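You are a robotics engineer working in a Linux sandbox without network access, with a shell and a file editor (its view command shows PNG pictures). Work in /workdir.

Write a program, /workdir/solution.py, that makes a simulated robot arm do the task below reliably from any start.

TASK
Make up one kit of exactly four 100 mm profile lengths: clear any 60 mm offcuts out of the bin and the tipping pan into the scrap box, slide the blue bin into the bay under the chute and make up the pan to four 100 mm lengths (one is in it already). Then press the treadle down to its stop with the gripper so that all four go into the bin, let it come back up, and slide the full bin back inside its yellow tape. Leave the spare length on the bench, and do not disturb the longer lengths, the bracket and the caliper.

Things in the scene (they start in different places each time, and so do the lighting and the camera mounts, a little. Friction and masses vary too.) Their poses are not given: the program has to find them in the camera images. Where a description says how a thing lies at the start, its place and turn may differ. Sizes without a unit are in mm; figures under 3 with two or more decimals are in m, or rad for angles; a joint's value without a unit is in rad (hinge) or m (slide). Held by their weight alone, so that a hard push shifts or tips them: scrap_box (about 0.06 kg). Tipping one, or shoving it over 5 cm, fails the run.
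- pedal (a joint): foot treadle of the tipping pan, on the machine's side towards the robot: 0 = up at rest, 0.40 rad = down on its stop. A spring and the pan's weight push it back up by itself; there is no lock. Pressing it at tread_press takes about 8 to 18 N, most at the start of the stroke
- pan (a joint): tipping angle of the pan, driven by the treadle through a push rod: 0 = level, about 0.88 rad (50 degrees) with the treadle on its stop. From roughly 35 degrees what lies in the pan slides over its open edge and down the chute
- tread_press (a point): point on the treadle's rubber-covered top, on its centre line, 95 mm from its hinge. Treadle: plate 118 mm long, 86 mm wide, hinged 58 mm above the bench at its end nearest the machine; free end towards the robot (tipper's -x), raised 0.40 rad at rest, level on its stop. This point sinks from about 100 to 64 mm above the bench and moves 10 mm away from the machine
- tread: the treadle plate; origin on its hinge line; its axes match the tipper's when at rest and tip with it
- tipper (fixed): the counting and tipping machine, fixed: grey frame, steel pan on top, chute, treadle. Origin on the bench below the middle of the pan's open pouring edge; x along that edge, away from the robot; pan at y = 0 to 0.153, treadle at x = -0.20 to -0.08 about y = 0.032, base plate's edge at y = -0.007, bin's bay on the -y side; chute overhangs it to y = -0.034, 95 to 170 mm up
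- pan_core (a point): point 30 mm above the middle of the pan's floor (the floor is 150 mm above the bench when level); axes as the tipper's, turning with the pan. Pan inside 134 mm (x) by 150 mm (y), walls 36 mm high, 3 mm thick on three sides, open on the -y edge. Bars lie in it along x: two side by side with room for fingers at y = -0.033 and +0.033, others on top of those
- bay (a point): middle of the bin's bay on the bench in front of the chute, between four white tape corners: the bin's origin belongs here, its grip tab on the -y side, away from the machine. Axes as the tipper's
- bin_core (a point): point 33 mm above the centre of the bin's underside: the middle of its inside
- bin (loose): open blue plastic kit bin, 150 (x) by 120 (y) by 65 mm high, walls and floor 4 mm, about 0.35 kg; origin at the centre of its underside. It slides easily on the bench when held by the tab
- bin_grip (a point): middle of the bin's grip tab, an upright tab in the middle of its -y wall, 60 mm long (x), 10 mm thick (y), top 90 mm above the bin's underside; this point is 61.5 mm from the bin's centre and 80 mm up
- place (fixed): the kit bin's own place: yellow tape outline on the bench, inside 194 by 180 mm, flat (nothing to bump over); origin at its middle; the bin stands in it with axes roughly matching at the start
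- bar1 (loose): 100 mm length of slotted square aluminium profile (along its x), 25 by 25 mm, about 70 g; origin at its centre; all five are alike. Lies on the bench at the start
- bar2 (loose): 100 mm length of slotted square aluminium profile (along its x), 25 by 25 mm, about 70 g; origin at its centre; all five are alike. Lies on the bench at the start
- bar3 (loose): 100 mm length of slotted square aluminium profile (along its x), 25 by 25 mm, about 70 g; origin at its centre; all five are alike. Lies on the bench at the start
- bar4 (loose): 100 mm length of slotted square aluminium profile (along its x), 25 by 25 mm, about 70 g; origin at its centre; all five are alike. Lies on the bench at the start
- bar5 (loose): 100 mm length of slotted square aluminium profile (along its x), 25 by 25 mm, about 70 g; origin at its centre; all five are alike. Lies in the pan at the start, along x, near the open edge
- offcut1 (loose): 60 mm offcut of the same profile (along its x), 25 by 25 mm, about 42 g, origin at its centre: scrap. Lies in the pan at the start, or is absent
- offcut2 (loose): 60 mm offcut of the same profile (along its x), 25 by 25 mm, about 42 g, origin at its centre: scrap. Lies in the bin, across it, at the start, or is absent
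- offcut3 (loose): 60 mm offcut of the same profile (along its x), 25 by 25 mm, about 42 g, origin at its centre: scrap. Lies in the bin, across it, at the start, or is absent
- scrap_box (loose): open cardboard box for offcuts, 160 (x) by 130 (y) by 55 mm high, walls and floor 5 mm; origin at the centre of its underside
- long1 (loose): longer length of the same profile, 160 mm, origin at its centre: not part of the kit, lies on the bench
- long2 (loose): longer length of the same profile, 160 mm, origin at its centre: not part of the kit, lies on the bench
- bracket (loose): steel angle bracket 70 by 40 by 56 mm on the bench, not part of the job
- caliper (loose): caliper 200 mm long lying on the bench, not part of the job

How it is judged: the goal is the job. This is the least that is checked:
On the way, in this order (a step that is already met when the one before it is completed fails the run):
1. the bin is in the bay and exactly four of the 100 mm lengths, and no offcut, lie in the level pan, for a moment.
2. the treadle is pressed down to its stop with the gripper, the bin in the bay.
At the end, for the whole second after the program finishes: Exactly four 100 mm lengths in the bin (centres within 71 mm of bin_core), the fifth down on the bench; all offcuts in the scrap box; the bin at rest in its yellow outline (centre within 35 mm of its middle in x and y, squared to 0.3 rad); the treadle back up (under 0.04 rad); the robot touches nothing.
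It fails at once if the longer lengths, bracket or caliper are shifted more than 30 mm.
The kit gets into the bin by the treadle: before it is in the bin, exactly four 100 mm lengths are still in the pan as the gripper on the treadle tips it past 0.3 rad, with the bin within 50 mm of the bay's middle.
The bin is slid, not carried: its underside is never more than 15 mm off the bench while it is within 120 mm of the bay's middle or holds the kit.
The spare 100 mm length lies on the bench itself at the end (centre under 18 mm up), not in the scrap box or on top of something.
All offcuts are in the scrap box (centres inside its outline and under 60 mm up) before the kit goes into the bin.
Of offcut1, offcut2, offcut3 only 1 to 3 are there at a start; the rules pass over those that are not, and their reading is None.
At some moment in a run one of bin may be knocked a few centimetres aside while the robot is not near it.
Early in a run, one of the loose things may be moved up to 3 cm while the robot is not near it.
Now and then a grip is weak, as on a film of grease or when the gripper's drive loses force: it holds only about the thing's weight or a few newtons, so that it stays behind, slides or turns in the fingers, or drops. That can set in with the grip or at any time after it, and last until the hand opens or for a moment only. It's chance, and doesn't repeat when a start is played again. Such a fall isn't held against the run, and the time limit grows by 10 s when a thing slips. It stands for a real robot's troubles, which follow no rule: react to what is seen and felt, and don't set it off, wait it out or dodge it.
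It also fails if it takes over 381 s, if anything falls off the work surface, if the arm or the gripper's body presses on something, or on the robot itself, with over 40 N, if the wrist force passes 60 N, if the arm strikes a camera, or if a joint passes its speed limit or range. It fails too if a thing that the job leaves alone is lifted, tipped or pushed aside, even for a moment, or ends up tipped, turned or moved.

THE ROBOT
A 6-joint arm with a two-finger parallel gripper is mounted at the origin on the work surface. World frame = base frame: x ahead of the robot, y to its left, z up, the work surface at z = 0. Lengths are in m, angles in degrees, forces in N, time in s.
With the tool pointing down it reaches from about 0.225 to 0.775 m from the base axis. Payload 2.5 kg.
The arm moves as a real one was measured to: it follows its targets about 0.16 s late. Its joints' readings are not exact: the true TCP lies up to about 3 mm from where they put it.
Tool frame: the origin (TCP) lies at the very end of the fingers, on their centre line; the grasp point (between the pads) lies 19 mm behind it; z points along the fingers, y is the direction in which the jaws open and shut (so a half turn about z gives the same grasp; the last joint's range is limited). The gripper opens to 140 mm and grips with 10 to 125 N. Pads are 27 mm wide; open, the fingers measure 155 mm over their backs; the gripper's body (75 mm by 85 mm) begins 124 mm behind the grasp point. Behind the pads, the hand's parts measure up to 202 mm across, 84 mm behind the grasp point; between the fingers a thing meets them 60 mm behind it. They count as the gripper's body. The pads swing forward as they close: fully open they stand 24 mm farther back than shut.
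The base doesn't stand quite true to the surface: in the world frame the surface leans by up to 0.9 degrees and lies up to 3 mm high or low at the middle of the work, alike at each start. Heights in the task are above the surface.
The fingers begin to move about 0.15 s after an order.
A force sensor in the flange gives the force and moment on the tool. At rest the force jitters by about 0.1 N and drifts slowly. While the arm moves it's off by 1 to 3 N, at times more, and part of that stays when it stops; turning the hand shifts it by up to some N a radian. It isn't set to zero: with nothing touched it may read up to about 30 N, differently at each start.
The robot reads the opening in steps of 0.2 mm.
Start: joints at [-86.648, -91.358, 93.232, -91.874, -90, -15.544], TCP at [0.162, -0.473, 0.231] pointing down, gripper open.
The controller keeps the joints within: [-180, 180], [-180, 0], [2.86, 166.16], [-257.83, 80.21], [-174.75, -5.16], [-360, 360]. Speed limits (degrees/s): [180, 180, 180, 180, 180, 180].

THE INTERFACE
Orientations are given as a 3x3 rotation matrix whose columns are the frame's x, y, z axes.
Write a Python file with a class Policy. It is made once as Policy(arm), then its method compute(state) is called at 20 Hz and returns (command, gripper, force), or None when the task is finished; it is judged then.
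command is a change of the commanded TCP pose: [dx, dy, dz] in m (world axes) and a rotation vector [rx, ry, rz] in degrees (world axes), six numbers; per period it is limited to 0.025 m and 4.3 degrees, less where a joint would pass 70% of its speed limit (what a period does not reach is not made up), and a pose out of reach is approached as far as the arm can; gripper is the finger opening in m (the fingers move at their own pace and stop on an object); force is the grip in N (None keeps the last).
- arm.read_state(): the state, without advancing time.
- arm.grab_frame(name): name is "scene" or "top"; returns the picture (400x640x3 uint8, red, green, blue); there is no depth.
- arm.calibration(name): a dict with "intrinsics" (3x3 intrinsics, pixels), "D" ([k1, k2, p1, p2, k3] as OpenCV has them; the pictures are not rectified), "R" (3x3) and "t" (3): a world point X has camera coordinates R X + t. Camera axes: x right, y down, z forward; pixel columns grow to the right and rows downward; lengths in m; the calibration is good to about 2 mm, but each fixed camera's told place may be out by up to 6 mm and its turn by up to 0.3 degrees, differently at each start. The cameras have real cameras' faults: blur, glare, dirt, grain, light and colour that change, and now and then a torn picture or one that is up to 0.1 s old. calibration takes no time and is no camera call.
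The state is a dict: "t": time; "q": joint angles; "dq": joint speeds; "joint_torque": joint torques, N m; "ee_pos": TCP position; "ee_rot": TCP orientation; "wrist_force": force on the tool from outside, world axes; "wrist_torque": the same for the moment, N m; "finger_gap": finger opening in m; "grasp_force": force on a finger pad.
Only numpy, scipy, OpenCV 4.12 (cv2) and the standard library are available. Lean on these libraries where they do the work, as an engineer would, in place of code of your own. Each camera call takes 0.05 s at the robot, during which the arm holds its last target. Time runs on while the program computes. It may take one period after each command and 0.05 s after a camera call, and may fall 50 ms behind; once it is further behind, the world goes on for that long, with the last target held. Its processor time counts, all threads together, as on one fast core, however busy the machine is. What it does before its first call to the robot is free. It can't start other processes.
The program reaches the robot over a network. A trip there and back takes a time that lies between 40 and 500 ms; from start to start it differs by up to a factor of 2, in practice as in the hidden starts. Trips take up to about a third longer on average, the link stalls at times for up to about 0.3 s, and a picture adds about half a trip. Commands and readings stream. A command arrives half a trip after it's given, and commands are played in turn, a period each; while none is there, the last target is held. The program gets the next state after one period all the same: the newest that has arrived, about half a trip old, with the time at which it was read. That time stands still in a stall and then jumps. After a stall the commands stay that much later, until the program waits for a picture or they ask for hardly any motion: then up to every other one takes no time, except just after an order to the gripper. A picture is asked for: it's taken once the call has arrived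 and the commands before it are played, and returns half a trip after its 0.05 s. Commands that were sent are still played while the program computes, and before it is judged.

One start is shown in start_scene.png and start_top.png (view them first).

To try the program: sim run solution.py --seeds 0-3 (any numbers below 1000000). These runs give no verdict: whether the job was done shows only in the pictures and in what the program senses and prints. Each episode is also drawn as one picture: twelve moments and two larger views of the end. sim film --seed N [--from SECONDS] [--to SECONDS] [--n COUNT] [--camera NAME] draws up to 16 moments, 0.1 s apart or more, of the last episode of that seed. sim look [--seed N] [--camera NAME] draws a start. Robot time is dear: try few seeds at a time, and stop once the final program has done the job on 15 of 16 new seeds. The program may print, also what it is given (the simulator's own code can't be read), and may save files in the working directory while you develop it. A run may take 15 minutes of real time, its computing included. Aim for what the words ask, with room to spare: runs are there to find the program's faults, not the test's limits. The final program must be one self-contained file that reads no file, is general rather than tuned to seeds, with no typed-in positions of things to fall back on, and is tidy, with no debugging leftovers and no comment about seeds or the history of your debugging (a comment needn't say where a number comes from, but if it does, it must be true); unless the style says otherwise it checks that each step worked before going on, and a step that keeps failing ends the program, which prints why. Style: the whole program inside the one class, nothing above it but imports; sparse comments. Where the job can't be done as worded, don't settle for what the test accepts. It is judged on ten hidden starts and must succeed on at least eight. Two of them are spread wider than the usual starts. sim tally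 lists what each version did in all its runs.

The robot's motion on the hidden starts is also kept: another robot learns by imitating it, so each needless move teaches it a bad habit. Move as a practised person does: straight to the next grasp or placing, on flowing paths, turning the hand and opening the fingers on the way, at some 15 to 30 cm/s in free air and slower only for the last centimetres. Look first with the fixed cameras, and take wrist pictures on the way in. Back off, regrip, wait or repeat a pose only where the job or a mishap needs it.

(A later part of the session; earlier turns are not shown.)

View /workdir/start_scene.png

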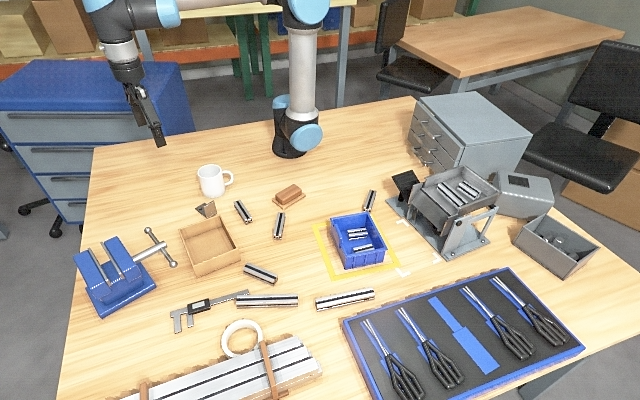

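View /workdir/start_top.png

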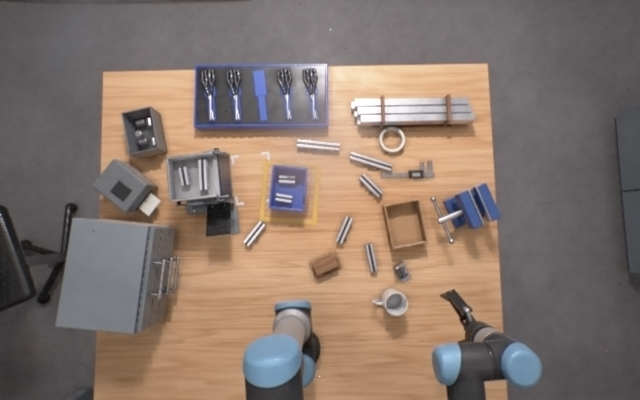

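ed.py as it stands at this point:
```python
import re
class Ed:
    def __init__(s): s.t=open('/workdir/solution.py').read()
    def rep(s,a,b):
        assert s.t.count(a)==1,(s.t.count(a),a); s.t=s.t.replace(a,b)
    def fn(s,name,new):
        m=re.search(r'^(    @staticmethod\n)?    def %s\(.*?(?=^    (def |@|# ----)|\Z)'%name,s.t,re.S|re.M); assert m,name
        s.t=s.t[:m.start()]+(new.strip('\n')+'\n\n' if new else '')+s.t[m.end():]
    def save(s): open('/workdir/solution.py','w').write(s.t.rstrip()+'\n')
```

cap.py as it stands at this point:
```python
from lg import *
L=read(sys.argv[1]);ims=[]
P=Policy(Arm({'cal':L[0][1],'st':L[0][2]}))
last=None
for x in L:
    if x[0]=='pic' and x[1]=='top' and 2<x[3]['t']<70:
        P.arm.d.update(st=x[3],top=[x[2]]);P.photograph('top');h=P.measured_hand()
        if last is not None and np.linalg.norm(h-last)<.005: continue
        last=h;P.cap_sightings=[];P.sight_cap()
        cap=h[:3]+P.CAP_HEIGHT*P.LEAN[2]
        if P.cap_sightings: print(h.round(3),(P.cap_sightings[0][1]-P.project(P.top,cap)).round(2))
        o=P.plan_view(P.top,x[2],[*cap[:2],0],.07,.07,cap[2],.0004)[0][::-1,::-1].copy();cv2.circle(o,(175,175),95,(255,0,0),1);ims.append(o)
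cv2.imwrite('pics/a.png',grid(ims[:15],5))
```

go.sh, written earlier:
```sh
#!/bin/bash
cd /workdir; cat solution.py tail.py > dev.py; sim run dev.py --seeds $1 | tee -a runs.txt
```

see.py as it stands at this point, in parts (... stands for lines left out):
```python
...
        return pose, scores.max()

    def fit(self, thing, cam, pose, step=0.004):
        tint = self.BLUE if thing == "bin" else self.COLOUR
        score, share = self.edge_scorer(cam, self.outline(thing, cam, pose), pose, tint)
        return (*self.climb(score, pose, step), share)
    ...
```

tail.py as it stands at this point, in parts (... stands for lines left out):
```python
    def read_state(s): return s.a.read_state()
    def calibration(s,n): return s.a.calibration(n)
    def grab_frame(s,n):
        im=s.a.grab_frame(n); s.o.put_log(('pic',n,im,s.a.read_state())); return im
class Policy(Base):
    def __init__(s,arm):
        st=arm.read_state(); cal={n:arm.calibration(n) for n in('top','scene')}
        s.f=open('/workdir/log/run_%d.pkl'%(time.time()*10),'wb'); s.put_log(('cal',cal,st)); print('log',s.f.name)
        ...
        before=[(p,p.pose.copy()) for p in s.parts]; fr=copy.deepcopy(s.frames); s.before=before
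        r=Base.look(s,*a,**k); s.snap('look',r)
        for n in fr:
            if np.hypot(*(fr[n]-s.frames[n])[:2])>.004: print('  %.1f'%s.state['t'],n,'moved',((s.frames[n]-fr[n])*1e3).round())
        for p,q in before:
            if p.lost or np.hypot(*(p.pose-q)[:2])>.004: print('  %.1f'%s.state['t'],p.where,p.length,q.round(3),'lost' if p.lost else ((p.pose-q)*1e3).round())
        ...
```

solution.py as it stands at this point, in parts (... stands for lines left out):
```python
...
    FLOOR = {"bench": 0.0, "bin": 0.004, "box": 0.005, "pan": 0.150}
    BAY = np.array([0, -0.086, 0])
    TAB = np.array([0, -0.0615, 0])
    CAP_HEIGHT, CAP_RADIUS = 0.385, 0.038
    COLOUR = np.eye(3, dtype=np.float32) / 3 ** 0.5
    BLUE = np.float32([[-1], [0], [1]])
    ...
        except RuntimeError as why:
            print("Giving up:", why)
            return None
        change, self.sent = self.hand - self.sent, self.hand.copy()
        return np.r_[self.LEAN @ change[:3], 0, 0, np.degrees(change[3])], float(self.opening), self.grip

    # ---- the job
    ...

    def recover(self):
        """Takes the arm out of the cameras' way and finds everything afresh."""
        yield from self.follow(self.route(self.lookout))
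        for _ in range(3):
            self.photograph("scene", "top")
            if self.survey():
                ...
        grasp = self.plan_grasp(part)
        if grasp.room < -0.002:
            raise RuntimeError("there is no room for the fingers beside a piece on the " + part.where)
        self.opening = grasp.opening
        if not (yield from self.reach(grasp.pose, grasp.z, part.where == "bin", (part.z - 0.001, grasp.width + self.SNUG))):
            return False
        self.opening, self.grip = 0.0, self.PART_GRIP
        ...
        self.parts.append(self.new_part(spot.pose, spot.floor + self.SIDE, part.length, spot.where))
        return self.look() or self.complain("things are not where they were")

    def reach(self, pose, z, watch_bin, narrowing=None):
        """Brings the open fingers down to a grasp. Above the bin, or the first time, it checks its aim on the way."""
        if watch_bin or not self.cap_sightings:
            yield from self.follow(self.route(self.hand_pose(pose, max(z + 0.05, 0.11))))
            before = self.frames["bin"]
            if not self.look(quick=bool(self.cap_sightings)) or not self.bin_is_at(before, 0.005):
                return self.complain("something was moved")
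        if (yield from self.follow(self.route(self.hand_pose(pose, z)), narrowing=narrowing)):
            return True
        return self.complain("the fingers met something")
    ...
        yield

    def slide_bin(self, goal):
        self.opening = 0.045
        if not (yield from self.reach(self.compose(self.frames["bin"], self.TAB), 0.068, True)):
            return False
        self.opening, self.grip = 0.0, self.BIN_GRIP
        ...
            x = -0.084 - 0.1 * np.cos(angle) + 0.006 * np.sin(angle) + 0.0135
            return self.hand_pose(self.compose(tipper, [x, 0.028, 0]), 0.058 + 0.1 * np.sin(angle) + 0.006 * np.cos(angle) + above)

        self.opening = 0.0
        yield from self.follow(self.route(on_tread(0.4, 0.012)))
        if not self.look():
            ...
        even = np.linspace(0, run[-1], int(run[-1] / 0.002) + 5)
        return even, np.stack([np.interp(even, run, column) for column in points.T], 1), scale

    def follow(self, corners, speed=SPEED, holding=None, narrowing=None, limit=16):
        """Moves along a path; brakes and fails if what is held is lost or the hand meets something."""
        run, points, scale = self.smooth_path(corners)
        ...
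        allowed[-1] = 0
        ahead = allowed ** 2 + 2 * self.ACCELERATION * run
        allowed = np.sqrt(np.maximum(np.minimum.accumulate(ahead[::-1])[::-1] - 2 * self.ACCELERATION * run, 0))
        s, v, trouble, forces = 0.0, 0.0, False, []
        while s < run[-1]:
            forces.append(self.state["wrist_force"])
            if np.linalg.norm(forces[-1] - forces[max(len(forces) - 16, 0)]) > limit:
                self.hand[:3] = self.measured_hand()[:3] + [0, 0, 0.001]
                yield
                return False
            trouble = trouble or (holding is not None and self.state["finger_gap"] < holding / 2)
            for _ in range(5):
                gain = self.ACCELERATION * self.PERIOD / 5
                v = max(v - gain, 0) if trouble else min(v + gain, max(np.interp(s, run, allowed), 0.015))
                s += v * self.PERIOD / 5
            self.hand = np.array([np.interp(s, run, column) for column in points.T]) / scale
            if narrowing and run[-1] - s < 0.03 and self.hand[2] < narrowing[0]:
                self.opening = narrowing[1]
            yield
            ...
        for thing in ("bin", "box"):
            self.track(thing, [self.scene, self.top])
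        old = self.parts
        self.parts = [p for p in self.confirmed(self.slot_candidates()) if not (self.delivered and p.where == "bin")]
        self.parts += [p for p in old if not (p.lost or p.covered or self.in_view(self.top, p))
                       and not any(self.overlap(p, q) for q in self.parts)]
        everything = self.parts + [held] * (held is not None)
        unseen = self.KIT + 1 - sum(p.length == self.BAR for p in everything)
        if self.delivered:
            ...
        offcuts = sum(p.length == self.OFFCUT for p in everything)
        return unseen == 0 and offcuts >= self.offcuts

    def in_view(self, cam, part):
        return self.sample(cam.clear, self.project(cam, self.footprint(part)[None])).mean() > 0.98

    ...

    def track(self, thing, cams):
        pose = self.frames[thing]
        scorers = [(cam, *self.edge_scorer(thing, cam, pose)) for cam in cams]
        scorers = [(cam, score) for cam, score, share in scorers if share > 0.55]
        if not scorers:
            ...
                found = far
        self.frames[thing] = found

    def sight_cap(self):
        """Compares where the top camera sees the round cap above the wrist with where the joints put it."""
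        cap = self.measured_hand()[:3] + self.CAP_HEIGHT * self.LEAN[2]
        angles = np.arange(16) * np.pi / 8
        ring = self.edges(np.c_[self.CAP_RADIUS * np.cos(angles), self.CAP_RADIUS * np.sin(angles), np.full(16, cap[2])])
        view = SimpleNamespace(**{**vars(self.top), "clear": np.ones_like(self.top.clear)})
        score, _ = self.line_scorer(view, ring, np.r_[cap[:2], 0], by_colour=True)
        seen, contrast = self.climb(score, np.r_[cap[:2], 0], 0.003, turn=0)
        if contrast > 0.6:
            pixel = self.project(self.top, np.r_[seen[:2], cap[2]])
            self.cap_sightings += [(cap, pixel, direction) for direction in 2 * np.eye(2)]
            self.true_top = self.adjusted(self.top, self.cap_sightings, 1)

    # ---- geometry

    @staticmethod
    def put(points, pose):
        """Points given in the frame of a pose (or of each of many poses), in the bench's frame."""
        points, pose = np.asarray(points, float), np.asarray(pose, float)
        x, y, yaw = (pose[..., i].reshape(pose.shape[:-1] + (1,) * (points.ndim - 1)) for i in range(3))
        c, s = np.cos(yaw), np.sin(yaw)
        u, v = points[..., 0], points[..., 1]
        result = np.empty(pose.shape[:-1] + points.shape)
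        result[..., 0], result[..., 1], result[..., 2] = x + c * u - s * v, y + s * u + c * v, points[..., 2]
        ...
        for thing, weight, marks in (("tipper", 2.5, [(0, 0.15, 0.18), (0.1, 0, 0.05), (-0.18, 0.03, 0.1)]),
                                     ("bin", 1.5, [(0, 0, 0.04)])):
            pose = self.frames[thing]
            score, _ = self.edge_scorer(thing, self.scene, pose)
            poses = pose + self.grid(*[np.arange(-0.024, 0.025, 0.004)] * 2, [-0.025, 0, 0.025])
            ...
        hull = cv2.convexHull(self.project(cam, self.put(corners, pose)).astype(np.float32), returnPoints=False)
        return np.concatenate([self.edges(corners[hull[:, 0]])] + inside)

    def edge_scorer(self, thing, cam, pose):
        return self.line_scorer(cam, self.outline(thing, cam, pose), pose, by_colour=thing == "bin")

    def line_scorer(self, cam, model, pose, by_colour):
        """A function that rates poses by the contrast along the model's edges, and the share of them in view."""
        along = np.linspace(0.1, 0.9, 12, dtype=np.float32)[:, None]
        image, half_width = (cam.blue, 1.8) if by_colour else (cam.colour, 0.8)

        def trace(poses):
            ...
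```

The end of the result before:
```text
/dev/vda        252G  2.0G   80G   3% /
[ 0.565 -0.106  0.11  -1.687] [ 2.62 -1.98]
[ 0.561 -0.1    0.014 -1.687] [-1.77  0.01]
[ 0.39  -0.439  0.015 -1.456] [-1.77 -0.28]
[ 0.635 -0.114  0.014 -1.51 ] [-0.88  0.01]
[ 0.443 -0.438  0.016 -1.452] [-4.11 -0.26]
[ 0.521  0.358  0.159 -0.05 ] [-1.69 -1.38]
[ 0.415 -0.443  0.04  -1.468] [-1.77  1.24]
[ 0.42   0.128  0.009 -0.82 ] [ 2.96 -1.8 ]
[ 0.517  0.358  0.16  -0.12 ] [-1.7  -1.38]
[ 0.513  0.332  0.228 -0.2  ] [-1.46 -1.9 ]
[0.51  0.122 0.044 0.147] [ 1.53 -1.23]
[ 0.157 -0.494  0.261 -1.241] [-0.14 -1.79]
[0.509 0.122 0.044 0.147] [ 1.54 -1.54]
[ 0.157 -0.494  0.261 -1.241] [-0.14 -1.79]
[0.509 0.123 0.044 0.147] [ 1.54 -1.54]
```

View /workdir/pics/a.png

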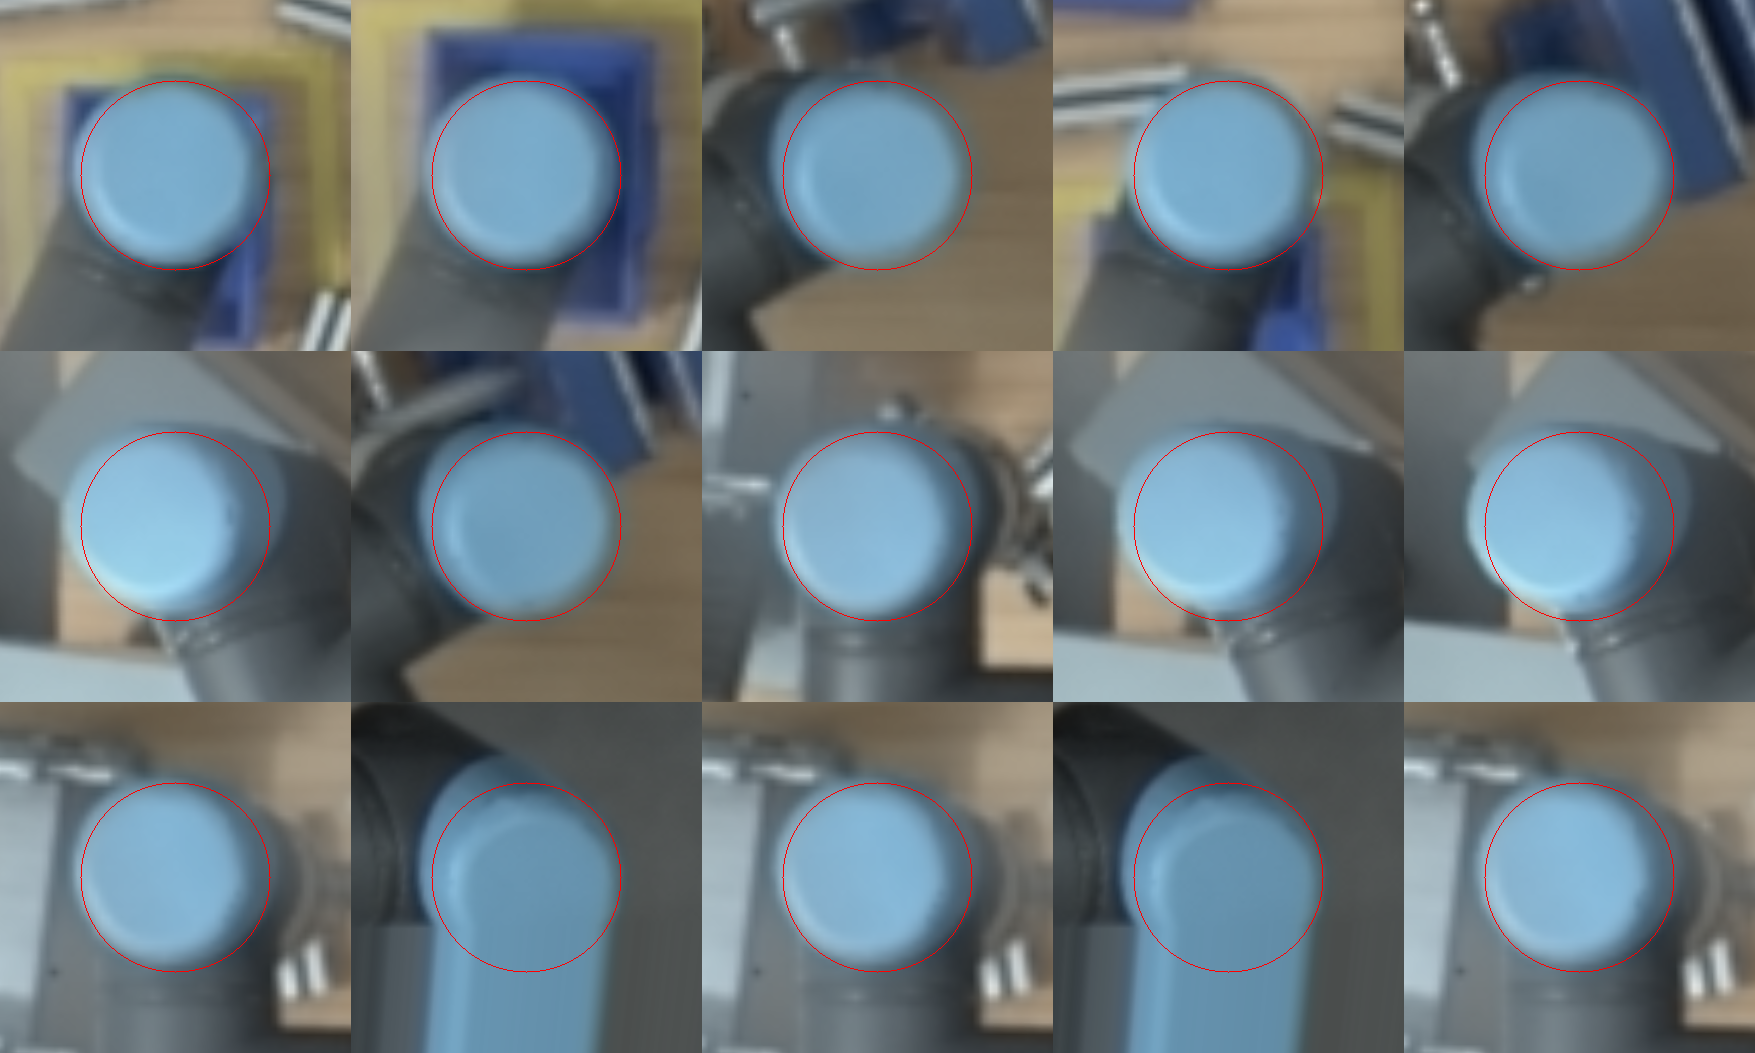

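```bash
cd /workdir; python3 - <<'E'
from ed import Ed
e=Ed()
e.fn('sight_cap','''
    def sight_cap(self):
        """Compares where the top camera sees the round cap above the wrist with where the joints put it."""
        cap = self.measured_hand()[:3] + self.CAP_HEIGHT * self.LEAN[2]
        eye = -self.top.t @ self.top.R
        slant = np.hypot(*(cap - eye)[:2]) / (eye - cap)[2]
        cyan = np.exp(self.top.colour) @ np.float32([-1, 1.3, -0.3])
        angles = np.arange(32) * np.pi / 16
        rings = np.array([np.c_[r * np.cos(angles), r * np.sin(angles), np.full(32, cap[2])]
                          for r in self.CAP_RADIUS + np.array([-0.006, -0.002, 0.002, 0.006])])
        level = np.median(self.sample(cyan, self.project(self.top, rings * [0.4, 0.4, 1] + [*cap[:2], 0])))

        def score(poses):
            shades = np.clip(self.sample(cyan, self.project(self.top, self.put(rings, poses))) / level, 0.15, 0.75)
            return shades.mean(2) @ [1, 1, -1, -1]
        if level > 8 and slant < 0.7:
            seen, contrast = self.climb(score, np.r_[cap[:2], 0], 0.003, turn=0)
            if contrast > 0.4:
                pixel = self.project(self.top, np.r_[seen[:2], cap[2]])
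                self.cap_sightings += [(cap, pixel, axis / (0.4 + 3 * slant ** 2)) for axis in np.eye(2)]
                self.true_top = self.adjusted(self.top, self.cap_sightings, 1)
''')
e.rep("0.385, 0.038","0.385, 0.037")
e.fn('edge_scorer','')
e.rep("""    def line_scorer(self, cam, model, pose, by_colour):
        \"\"\"A function that rates poses by the contrast along the model's edges, and the share of them in view.\"\"\"
""","""    def edge_scorer(self, thing, cam, pose):
        \"\"\"A function that rates poses by the contrast along a thing's edges, and the share of them in view.\"\"\"
        model = self.outline(thing, cam, pose)
""")
e.rep("if by_colour else",'if thing == "bin" else')
# motion
e.rep("""        change, self.sent = self.hand - self.sent, self.hand.copy()
""","""        change = self.hand - self.sent
        change /= max(1, np.linalg.norm(change[:3]) / 0.018, abs(change[3]) / 0.068)
        self.sent += change
""")
e.rep("""        self.opening = grasp.opening
        if not (yield from self.reach(grasp.pose, grasp.z, part""","""        if not (yield from self.reach(grasp.pose, grasp.z, grasp.opening, part""")
e.rep("""        self.opening = 0.045
        if not (yield from self.reach(self.compose(self.frames["bin"], self.TAB), 0.068, True""","""        if not (yield from self.reach(self.compose(self.frames["bin"], self.TAB), 0.068, 0.045, True""")
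e.rep("def reach(self, pose, z, watch_bin","def reach(self, pose, z, opening, watch_bin")
e.rep("max(z + 0.05, 0.11))))","max(z + 0.05, 0.11))), opening=opening)")
e.rep("self.hand_pose(pose, z)), narrowing=narrowing","self.hand_pose(pose, z)), opening=opening, narrowing=narrowing")
e.rep("""        self.opening = 0.0
        yield from self.follow(self.route(on_tread(0.4, 0.012)))""","""        yield from self.follow(self.route(on_tread(0.4, 0.012)), opening=0.0)""")
e.rep("holding=None, narrowing","holding=None, opening=None, narrowing")
e.rep("""            if narrowing and""","""            if opening is not None and (self.hand[2] > corners[0][2] - 0.012 or s > 0.6 * run[-1]):
                self.opening, opening = opening, None
            if narrowing and""")
e.rep("""                self.hand[:3] = self.measured_hand()[:3] + [0, 0, 0.001]
                yield
                return False
""","""                self.hand = trail[max(len(trail) - 14, 0)]
                for _ in range(16):
                    yield
                return False
""")
e.rep("s, v, trouble, forces = 0.0, 0.0, False, []","s, v, trouble, forces, trail = 0.0, 0.0, False, [], []")
e.rep("""            forces.append(self.state["wrist_force"])
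""","""            forces.append(self.state["wrist_force"])
            trail.append(self.hand)
""")
e.rep("""        yield from self.follow(self.route(self.lookout))
""","""        yield from self.follow(self.route(self.lookout), limit=np.inf)
""")
e.rep("""        self.parts = [p for p in self.confirmed(self.slot_candidates()) if not (self.delivered and p.where == "bin")]
        self.parts += [p for p in old if not (p.lost or p.covered or self.in_view(self.top, p))
                       and not any(self.overlap(p, q) for q in self.parts)]
""","""        seen = [p for p in self.confirmed(self.slot_candidates()) if not (self.delivered and p.where == "bin")]
        hidden = [p for p in old if not (p.lost or p.covered or self.in_view(self.top, p) or self.is_scrapped(p))
                  and not any(self.overlap(p, q) for q in seen)]
        scrapped = max([p for p in old if self.is_scrapped(p)], [p for p in seen if self.is_scrapped(p)], key=len)
        self.parts = [p for p in seen if not self.is_scrapped(p)] + hidden + scrapped
""")
e.rep("""    def in_view(self""","""    def is_scrapped(self, part):
        return part.length == self.OFFCUT and part.where == "box"

    def in_view(self""")
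e.save()
s=open('tail.py').read()
s=s.replace("s.o.put_log(('pic',n,im,s.a.read_state()))","f=s.o.f.name[:-4]+'_%d.bmp'%s.o.f.tell(); cv2.imwrite(f,im); s.o.put_log(('pic',n,f,s.a.read_state()))")
s=s.replace("class Policy(Base):","class Policy(Base):\n    MAX_MISHAPS=4")
s=s.replace(">.004: print('  %.1f'%s.state['t'],n,",">.007: print('  %.1f'%s.state['t'],n,")
open('tail.py','w').write(s)
E
python3 cap.py 6542; ./go.sh 0
```

```text
[ 0.565 -0.106  0.11  -1.687] [-1.   -0.97]
[ 0.561 -0.1    0.014 -1.687] [-0.89 -0.87]
[ 0.39  -0.439  0.015 -1.456] [-1.79 -0.88]
[ 0.635 -0.114  0.014 -1.51 ] [-1.47 -0.28]
[ 0.443 -0.438  0.016 -1.452] [-1.5  -1.17]
[ 0.521  0.358  0.159 -0.05 ] [-3.43 -1.37]
[ 0.415 -0.443  0.04  -1.468] [-1.84 -0.9 ]
[ 0.42   0.128  0.009 -0.82 ] [-1.47 -0.29]
[ 0.517  0.358  0.16  -0.12 ] [-3.79 -1.37]
[ 0.513  0.332  0.228 -0.2  ] [-4.55 -1.5 ]
[0.51  0.122 0.044 0.147] [-1.51 -0.9 ]
[0.509 0.122 0.044 0.147] [-1.82 -0.9 ]
[0.509 0.123 0.044 0.147] [-1.81 -1.21]
seed 0: ran (84.69 s, 1.12 s of it while the program computed)
  peaks (forces smoothed over 0.04 s; joint_speed as a share of its limit): {'wrist_N': 30.53, 'joint_speed': 0.26}
  printed:
    log /workdir/log/run_17992180191.pkl
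    0.7 move_part ('bin', 0.06, [0.565, -0.106, 1.455]) cal [0. 0.]
    10.7 move_part ('bin', 0.06, [0.637, -0.111, 1.631]) cal [-2.1 -3.6]
    19.3 move_part ('pan', 0.06, [0.522, 0.36, -0.05]) cal [-2.1 -3.7]
    30.4 move_part ('bench', 0.1, [0.422, 0.133, 2.321]) cal [-2.1 -4.2]
    38.5 move_part ('bench', 0.1, [0.455, -0.0, 2.154]) cal [-1.9 -4.5]
    46.2 move_part ('bench', 0.1, [0.509, -0.211, 2.807]) cal [-1.4 -5. ]
      50.6 bin moved [ 18. -48.   6.]
    55.1 slide_bin  cal [-1.3 -5.4]
    62.8 tip_pan  cal [-1.2 -5.4]
    74.3 slide_bin  cal [-1.2 -5.6]
      82.9 survey True box60 box60 box60^ ben100 ben160 ben160
    Done: the kit is in the bin and the bin is in its place.
seed 0 drawn, picture: /workdir/pics/film_20_0.png
1 run
```

View /workdir/pics/film_20_0.png

```bash
cd /workdir; python3 lg.py tr 0191 66 75 2;  python3 lg.py tr 0191 59 63 3; python3 lg.py ov 0191 58 66 76 82; sim film --seed 0 --from 68.5 --to 73 --n 12
```

View /workdir/pics/a.png

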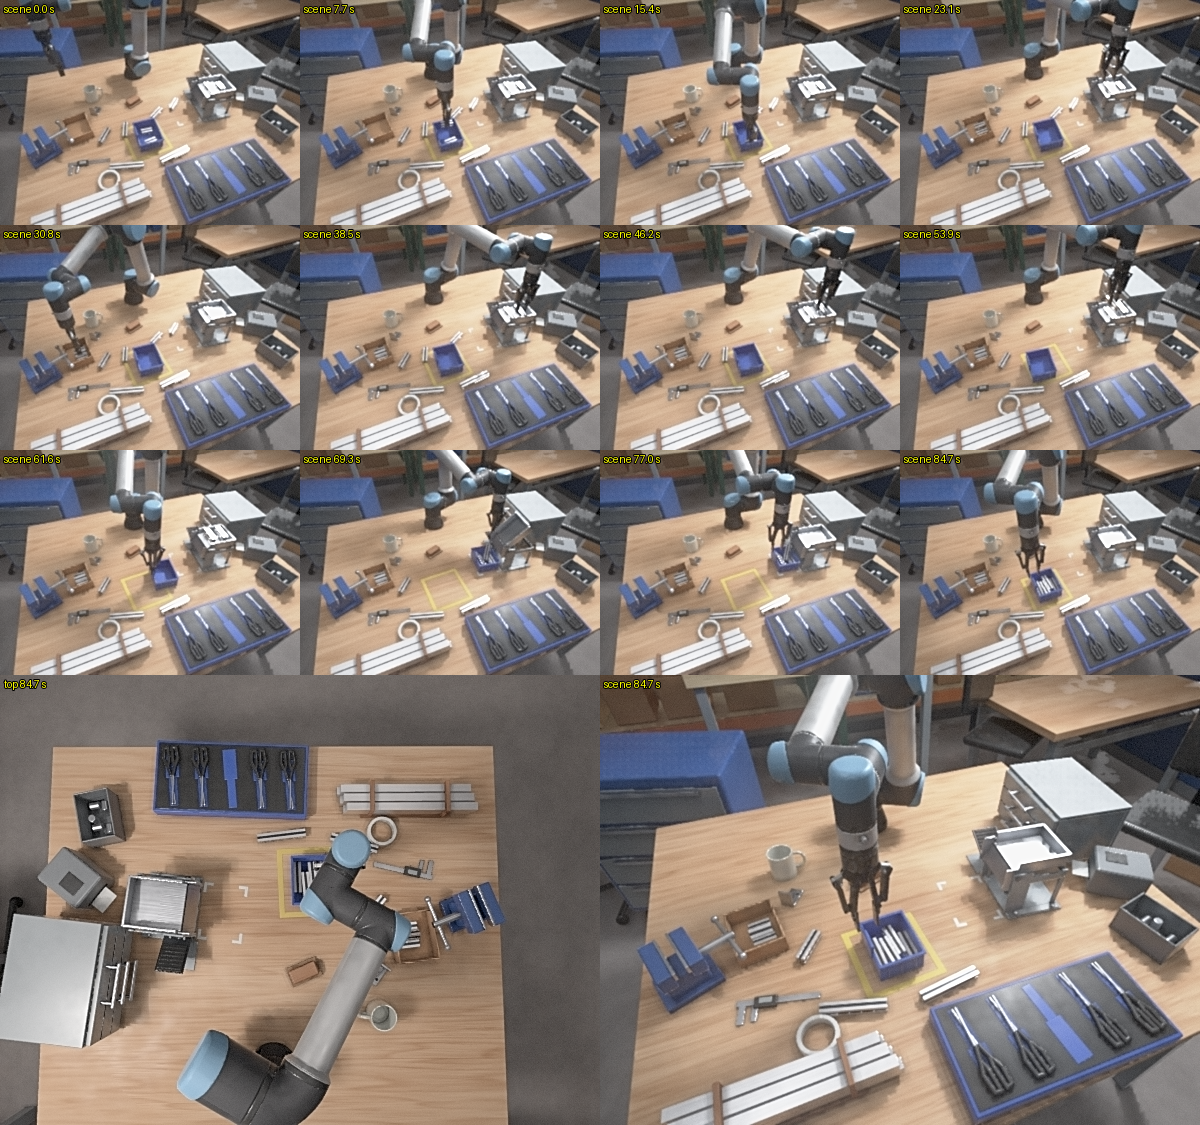

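```text
66.34 [351.2 295.3 111.7] [351.1 295.4 114.5] [  0.6   9.4 -19.9] 0 0.0 0.0
66.43 [351.2 295.2 108.2] [351.1 295.4 114.4] [  0.7   9.3 -19.8] 0 0.0 0.0
66.53 [351.  295.1 104.7] [351.1 295.4 114.5] [  0.7   9.2 -20. ] 0 0.0 0.0
66.64 [350.3 295.2 101.2] [351.2 295.4 114. ] [  0.6   9.3 -19.5] 0 0.0 0.0
66.74 [349.2 295.3  97.9] [351.2 295.3 112. ] [  0.5   9.9 -19.5] 0 0.0 0.0
66.84 [347.9 295.4  94.7] [351.2 295.3 109.3] [  0.4   9.8 -20.1] 0 0.0 0.0
66.91 [346.7 295.6  91.4] [351.1 295.2 107.4] [  0.6  11.1 -19.6] 0 0.0 0.0
67.03 [345.6 295.7  88.1] [350.6 295.2 103.5] [  0.9   9.6 -19.7] 0 0.0 0.0
67.12 [344.6 295.8  84.7] [350.  295.2 100.8] [  0.9  10.4 -20.2] 0 0.0 0.0
67.22 [343.7 295.9  81.3] [349.3 295.4  97.8] [-3.2  7.1 -2.7] 0 0.0 6.7
67.34 [343.  296.   77.9] [347.8 295.6  94.2] [-4.5  6.9 -4.4] 0 0.0 6.4
67.43 [342.3 296.1  74.5] [346.6 295.7  91.1] [-5.   7.1 -4.8] 0 0.0 6.4
67.53 [341.8 296.1  71. ] [345.5 295.8  87.8] [-5.   6.8 -5.2] 0 0.0 6.5
67.63 [341.4 296.2  67.8] [344.4 295.9  84.3] [-5.4  7.5 -5.8] 0 0.0 6.2
67.74 [341.3 296.2  67. ] [343.4 296.   80.6] [-5.2  7.5 -7. ] 0 0.0 5.5
67.84 [341.3 296.2  67. ] [342.8 296.1  77.1] [-0.3  9.2 -9.8] 0 0.0 4.3
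67.92 [341.3 296.2  67. ] [342.6 296.2  74.6] [-2.3  9.1 -9.5] 0 -0.0 4.8
68.03 [341.3 296.2  67. ] [342.3 296.4  70.8] [ -0.2   9.6 -10.9] 0 -0.0 4.4
68.12 [341.3 296.2  67. ] [342.  296.4  68.9] [  0.2   9.6 -11.4] 0 -0.0 4.4
68.22 [341.3 296.2  66.7] [341.9 296.4  68. ] [  0.5   9.5 -11.1] 0 -0.0 4.4
68.33 [341.3 296.2  66.4] [341.9 296.4  67.7] [  0.8   9.  -11.2] 0 -0.0 4.4
68.43 [341.3 296.2  66.3] [341.9 296.4  67.6] [  1.    9.3 -11.2] 0 -0.0 4.4
68.53 [341.3 296.2  66.3] [341.9 296.4  67.6] [  0.9   9.2 -11.1] 0 -0.0 4.4
68.62 [341.3 296.2  66.2] [341.9 296.4  67.5] [  0.6   9.1 -11.2] 0 -0.0 4.4
68.74 [341.3 296.2  65.9] [341.8 296.4  67.2] [  0.7   9.6 -11.1] 0 -0.0 4.4
68.83 [341.3 296.2  65.7] [341.8 296.4  67. ] [ -0.1   9.7 -11.2] 0 -0.0 4.4
68.92 [341.3 296.2  65.6] [341.8 296.4  66.9] [  0.1   9.7 -10.9] 0 -0.0 4.4
69.02 [341.3 296.2  65.5] [341.8 296.4  66.8] [  0.    9.6 -11.2] 0 -0.0 4.4
69.14 [341.3 296.2  65.3] [341.8 296.4  66.6] [ -0.2   9.7 -11.1] 0 -0.0 4.4
69.24 [341.3 296.2  65.1] [341.8 296.4  66.4] [ -0.3   9.6 -11.2] 0 -0.0 4.4
69.34 [341.3 296.2  65. ] [341.8 296.4  66.3] [ -0.4   9.8 -11.1] 0 -0.0 4.4
69.44 [341.3 296.2  64.9] [341.8 296.4  66.2] [ -0.3   9.6 -11.3] 0 -0.0 4.4
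69.53 [341.3 296.2  64.7] [341.7 296.4  66. ] [ -0.5   9.5 -11.5] 0 -0.0 4.5
69.64 [341.3 296.2  64.5] [341.7 296.4  65.8] [ -0.6   9.6 -11.3] 0 -0.0 4.5
69.74 [341.3 296.2  64.3] [341.7 296.4  65.6] [ -0.1   9.3 -11.4] 0 -0.0 4.5
69.83 [341.3 296.2  64.2] [341.7 296.4  65.5] [ -0.3   9.7 -11.5] 0 -0.0 4.5
69.93 [341.3 296.2  64. ] [341.7 296.4  65.3] [ -0.3  10.  -11.1] 0 -0.0 4.5
70.04 [341.3 296.2  63.8] [341.7 296.4  65.1] [ -0.4   9.8 -11.2] 0 -0.0 4.5
70.14 [341.3 296.2  63.6] [341.7 296.4  64.9] [ -0.4   9.9 -11.2] 0 -0.0 4.5
70.22 [341.3 296.2  63.5] [341.7 296.4  64.8] [ -0.5   9.6 -11.1] 0 -0.0 4.5
70.34 [341.3 296.2  63.3] [341.7 296.4  64.6] [ -1.1   9.6 -10.8] 0 -0.0 4.5
70.43 [341.3 296.2  63.2] [341.6 296.4  64.5] [ -0.9   9.9 -10.9] 0 -0.0 4.5
70.51 [341.3 296.2  63. ] [341.6 296.4  64.3] [ -0.7  10.1 -10.7] 0 -0.0 4.5
70.62 [341.3 296.2  62.8] [341.6 296.4  64.1] [ -0.8  10.  -10.2] 0 -0.0 4.5
70.74 [341.3 296.2  62.6] [341.6 296.4  63.9] [ -1.2  10.  -10.4] 0 -0.0 4.5
70.84 [341.3 296.2  62.5] [341.6 296.4  63.8] [ -1.4   9.4 -10.6] 0 -0.0 4.5
70.92 [341.3 296.2  62.3] [341.6 296.4  63.6] [ -1.1   9.3 -10.7] 0 -0.0 4.5
71.03 [341.3 296.2  62.1] [341.6 296.4  63.4] [ -1.2   9.4 -10.8] 0 -0.0 4.5
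71.15 [341.3 296.2  61.9] [341.6 296.4  63.2] [ -1.1   9.8 -10.7] 0 -0.0 4.5
71.22 [341.3 296.2  61.8] [341.6 296.4  63.1] [ -1.4   9.5 -10.8] 0 -0.0 4.5
71.34 [341.3 296.2  61.6] [341.6 296.4  62.9] [ -1.6   9.8 -10.5] 0 -0.0 4.6
71.40 [341.3 296.2  61.5] [341.6 296.4  62.8] [ -1.4   9.7 -10.7] 0 -0.0 4.6
71.53 [341.3 296.2  61.3] [341.5 296.4  62.6] [ -1.5   9.7 -10.4] 0 -0.0 4.6
71.60 [341.3 296.2  61.2] [341.5 296.4  62.5] [ -1.9   9.7 -10.4] 0 -0.0 4.6
71.74 [341.3 296.2  60.9] [341.5 296.4  62.2] [ -1.7   9.5 -10.8] 0 -0.0 4.6
71.84 [341.3 296.2  60.8] [341.5 296.4  62.1] [ -1.6   9.5 -10.8] 0 -0.0 4.6
71.94 [341.3 296.2  60.6] [341.5 296.4  61.9] [ -1.7   9.5 -10.6] 0 -0.0 4.6
72.04 [341.3 296.2  60.4] [341.5 296.4  61.7] [ -1.9   9.2 -10.4] 0 -0.0 4.6
72.10 [341.3 296.2  60.3] [341.5 296.4  61.6] [ -1.7   9.3 -10.5] 0 -0.0 4.6
72.22 [341.3 296.2  60.1] [341.5 296.4  61.4] [ -1.7   9.5 -10.4] 0 -0.0 4.6
72.33 [341.3 296.2  59.9] [341.5 296.4  61.2] [ -1.9   9.9 -10.9] 0 -0.0 4.6
72.43 [341.3 296.2  59.7] [341.5 296.4  61. ] [ -1.8   9.8 -10.9] 0 -0.0 4.6
72.54 [341.3 296.2  59.5] [341.5 296.4  60.8] [ -1.7   9.6 -10.3] 0 -0.0 4.7
72.61 [341.3 296.2  59.4] [341.5 296.4  60.7] [ -1.9   9.5 -10.6] 0 -0.0 4.7
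72.72 [341.3 296.2  59.2] [341.5 296.4  60.5] [ -2.3   9.6 -10.1] 0 -0.0 4.7
72.83 [341.3 296.2  59.1] [341.5 296.4  60.4] [-4.5  8.6 -4.5] 0 0.0 7.6
72.94 [341.3 296.2  59.1] [341.5 296.4  60.4] [-5.9  7.6 -0.6] 0 0.0 9.6
73.04 [341.3 296.2  59.1] [341.5 296.5  60.4] [-7.   7.1  2.2] 0 0.0 11.1
73.14 [341.3 296.2  59.1] [341.5 296.5  60.3] [-8.8  6.2  6. ] 0 0.0 12.9
73.24 [341.3 296.2  59.1] [341.6 296.5  60.3] [-9.4  6.1  7.8] 0 0.0 13.8
73.34 [341.3 296.2  59.1] [341.6 296.5  60.3] [-9.8  5.9  8.3] 0 0.0 14.1
73.44 [341.3 296.2  59.1] [341.6 296.5  60.3] [-9.9  5.7  8.4] 0 0.0 14.1
73.54 [341.7 296.1  62.9] [341.6 296.5  60.3] [-10.    5.6   8.6] 0 0.0 14.1
73.64 [342.7 296.   70.9] [341.6 296.5  60.3] [-9.9  5.7  8.5] 0 0.0 14.1
73.73 [343.8 295.9  78.8] [341.6 296.5  60.3] [-9.9  5.7  8.5] 0 0.0 14.2
73.85 [345.2 295.7  86.7] [341.5 296.4  60.4] [-6.2  8.  -3.3] 0 0.0 8.3
73.94 [346.9 295.5  94.5] [341.6 296.3  62.2] [ -2.1  10.6 -12.8] 0 -0.0 3.8
74.04 [348.7 295.3 102.3] [342.1 296.3  67.7] [ -3.9   9.8 -13. ] 0 -0.0 3.7
74.14 [350.6 295.1 109.8] [343.1 296.2  75. ] [ -3.4  10.6 -12.4] 0 -0.0 3.5
74.23 [351.2 295.1 112.5] [344.6 296.1  82.1] [ -0.7  10.  -14.3] 0 -0.0 3.2
74.33 [351.2 295.1 116.3] [346.7 295.8  90.1] [  4.4   9.4 -16.9] 0 -0.0 2.9
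74.38 [351.2 295.1 127.2] [347.9 295.7  94.1] [  6.8   8.6 -17.5] 0 -0.0 2.7
74.38 [351.2 295.1 145. ] [347.9 295.7  94.1] [  6.8   8.6 -17.5] 0 -0.0 2.7
74.62 [351.2 295.  169.9] [350.6 295.2 109.2] [  0.9   9.9 -19.8] 0 -0.0 0.0
74.74 [351.6 294.4 195.6] [351.1 295.1 111.8] [  0.3  10.1 -20.5] 0 -0.0 0.0
74.83 [352.7 293.  214.3] [351.  295.  113.6] [ -0.2  10.  -21.5] 45 -0.0 0.0
74.92 [355.7 288.7 224.8] [351.  295.  118.8] [  0.1   9.9 -21.6] 45 -0.0 0.0
59.04 [ 611.2 -224.4   70.3] [ 611.2 -224.3   95.9] [  0.1  10.1 -19.9] 45 45.1 0.0
59.19 [ 611.2 -224.4   68. ] [ 611.2 -224.3   85.1] [  0.4   9.9 -19.8] 0 45.1 0.0
60.16 [ 608.3 -216.5   68. ] [ 611.4 -224.4   68.3] [  0.3  10.4 -16.7] 0 8.4 30.9
60.31 [ 600.6 -195.7   68. ] [ 611.4 -224.4   68.3] [ -0.   10.4 -16.7] 0 8.4 30.9
60.45 [ 592.3 -173.2   68. ] [ 611.3 -224.1   68.4] [  2.1   8.8 -17.6] 0 8.4 30.7
60.59 [ 583.9 -150.7   68. ] [ 608.9 -218.1   68.3] [  1.4   6.6 -18.1] 0 8.4 30.7
60.72 [ 575.6 -128.2   68. ] [ 603.8 -204.2   68.3] [  1.4   7.9 -18.8] 0 8.4 30.6
60.89 [ 567.2 -105.7   68. ] [ 594.6 -179.1   68.3] [  1.2   8.4 -18.5] 0 8.4 30.6
61.03 [558.8 -83.3  68. ] [ 586.8 -157.9   68.3] [  0.9   8.2 -19.5] 0 8.4 30.6
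61.19 [550.3 -60.8  68. ] [ 578.  -134.2   68.2] [  0.6   8.6 -19.8] 0 8.4 30.5
61.36 [541.9 -38.4  68. ] [ 568.7 -109.2   68.2] [  1.3   9.4 -19.6] 0 8.4 30.5
61.49 [533.4 -15.9  68. ] [561.2 -89.2  68.2] [  0.8   8.1 -19.1] 0 8.4 30.5
61.65 [524.9   6.5  68. ] [552.3 -65.4  68.2] [  0.4   7.6 -19.7] 0 8.4 30.5
61.81 [516.5  29.   68. ] [543.3 -41.7  68.1] [  0.7   7.9 -20.4] 0 8.4 30.5
61.94 [508.   51.5  68. ] [535.9 -21.8  68.1] [  1.1   8.6 -19.3] 0 8.4 30.5
62.11 [499.6  73.9  68. ] [526.8   2.2  68.1] [  1.1   8.3 -20.1] 0 8.4 30.5
62.25 [491.7  94.8  68. ] [518.9  23.2  68.1] [  2.2   8.3 -19.6] 0 8.4 30.5
62.41 [488.8 102.4  68. ] [509.9  46.9  68. ] [  0.8   8.9 -19.8] 0 8.4 30.4
62.56 [488.8 102.4  68. ] [501.5  69.4  68. ] [  0.9   7.7 -20.5] 40 8.4 30.4
62.70 [488.8 102.4  68. ] [494.1  88.7  68. ] [  1.2  10.1 -21. ] 40 8.4 30.4
62.84 [488.8 102.4  71.8] [490.1  99.1  68. ] [  0.7   8.9 -20.5] 40 8.4 30.4
58.35
66.2417
77.1167
82.9
picture: /workdir/pics/part_0_0.png
```

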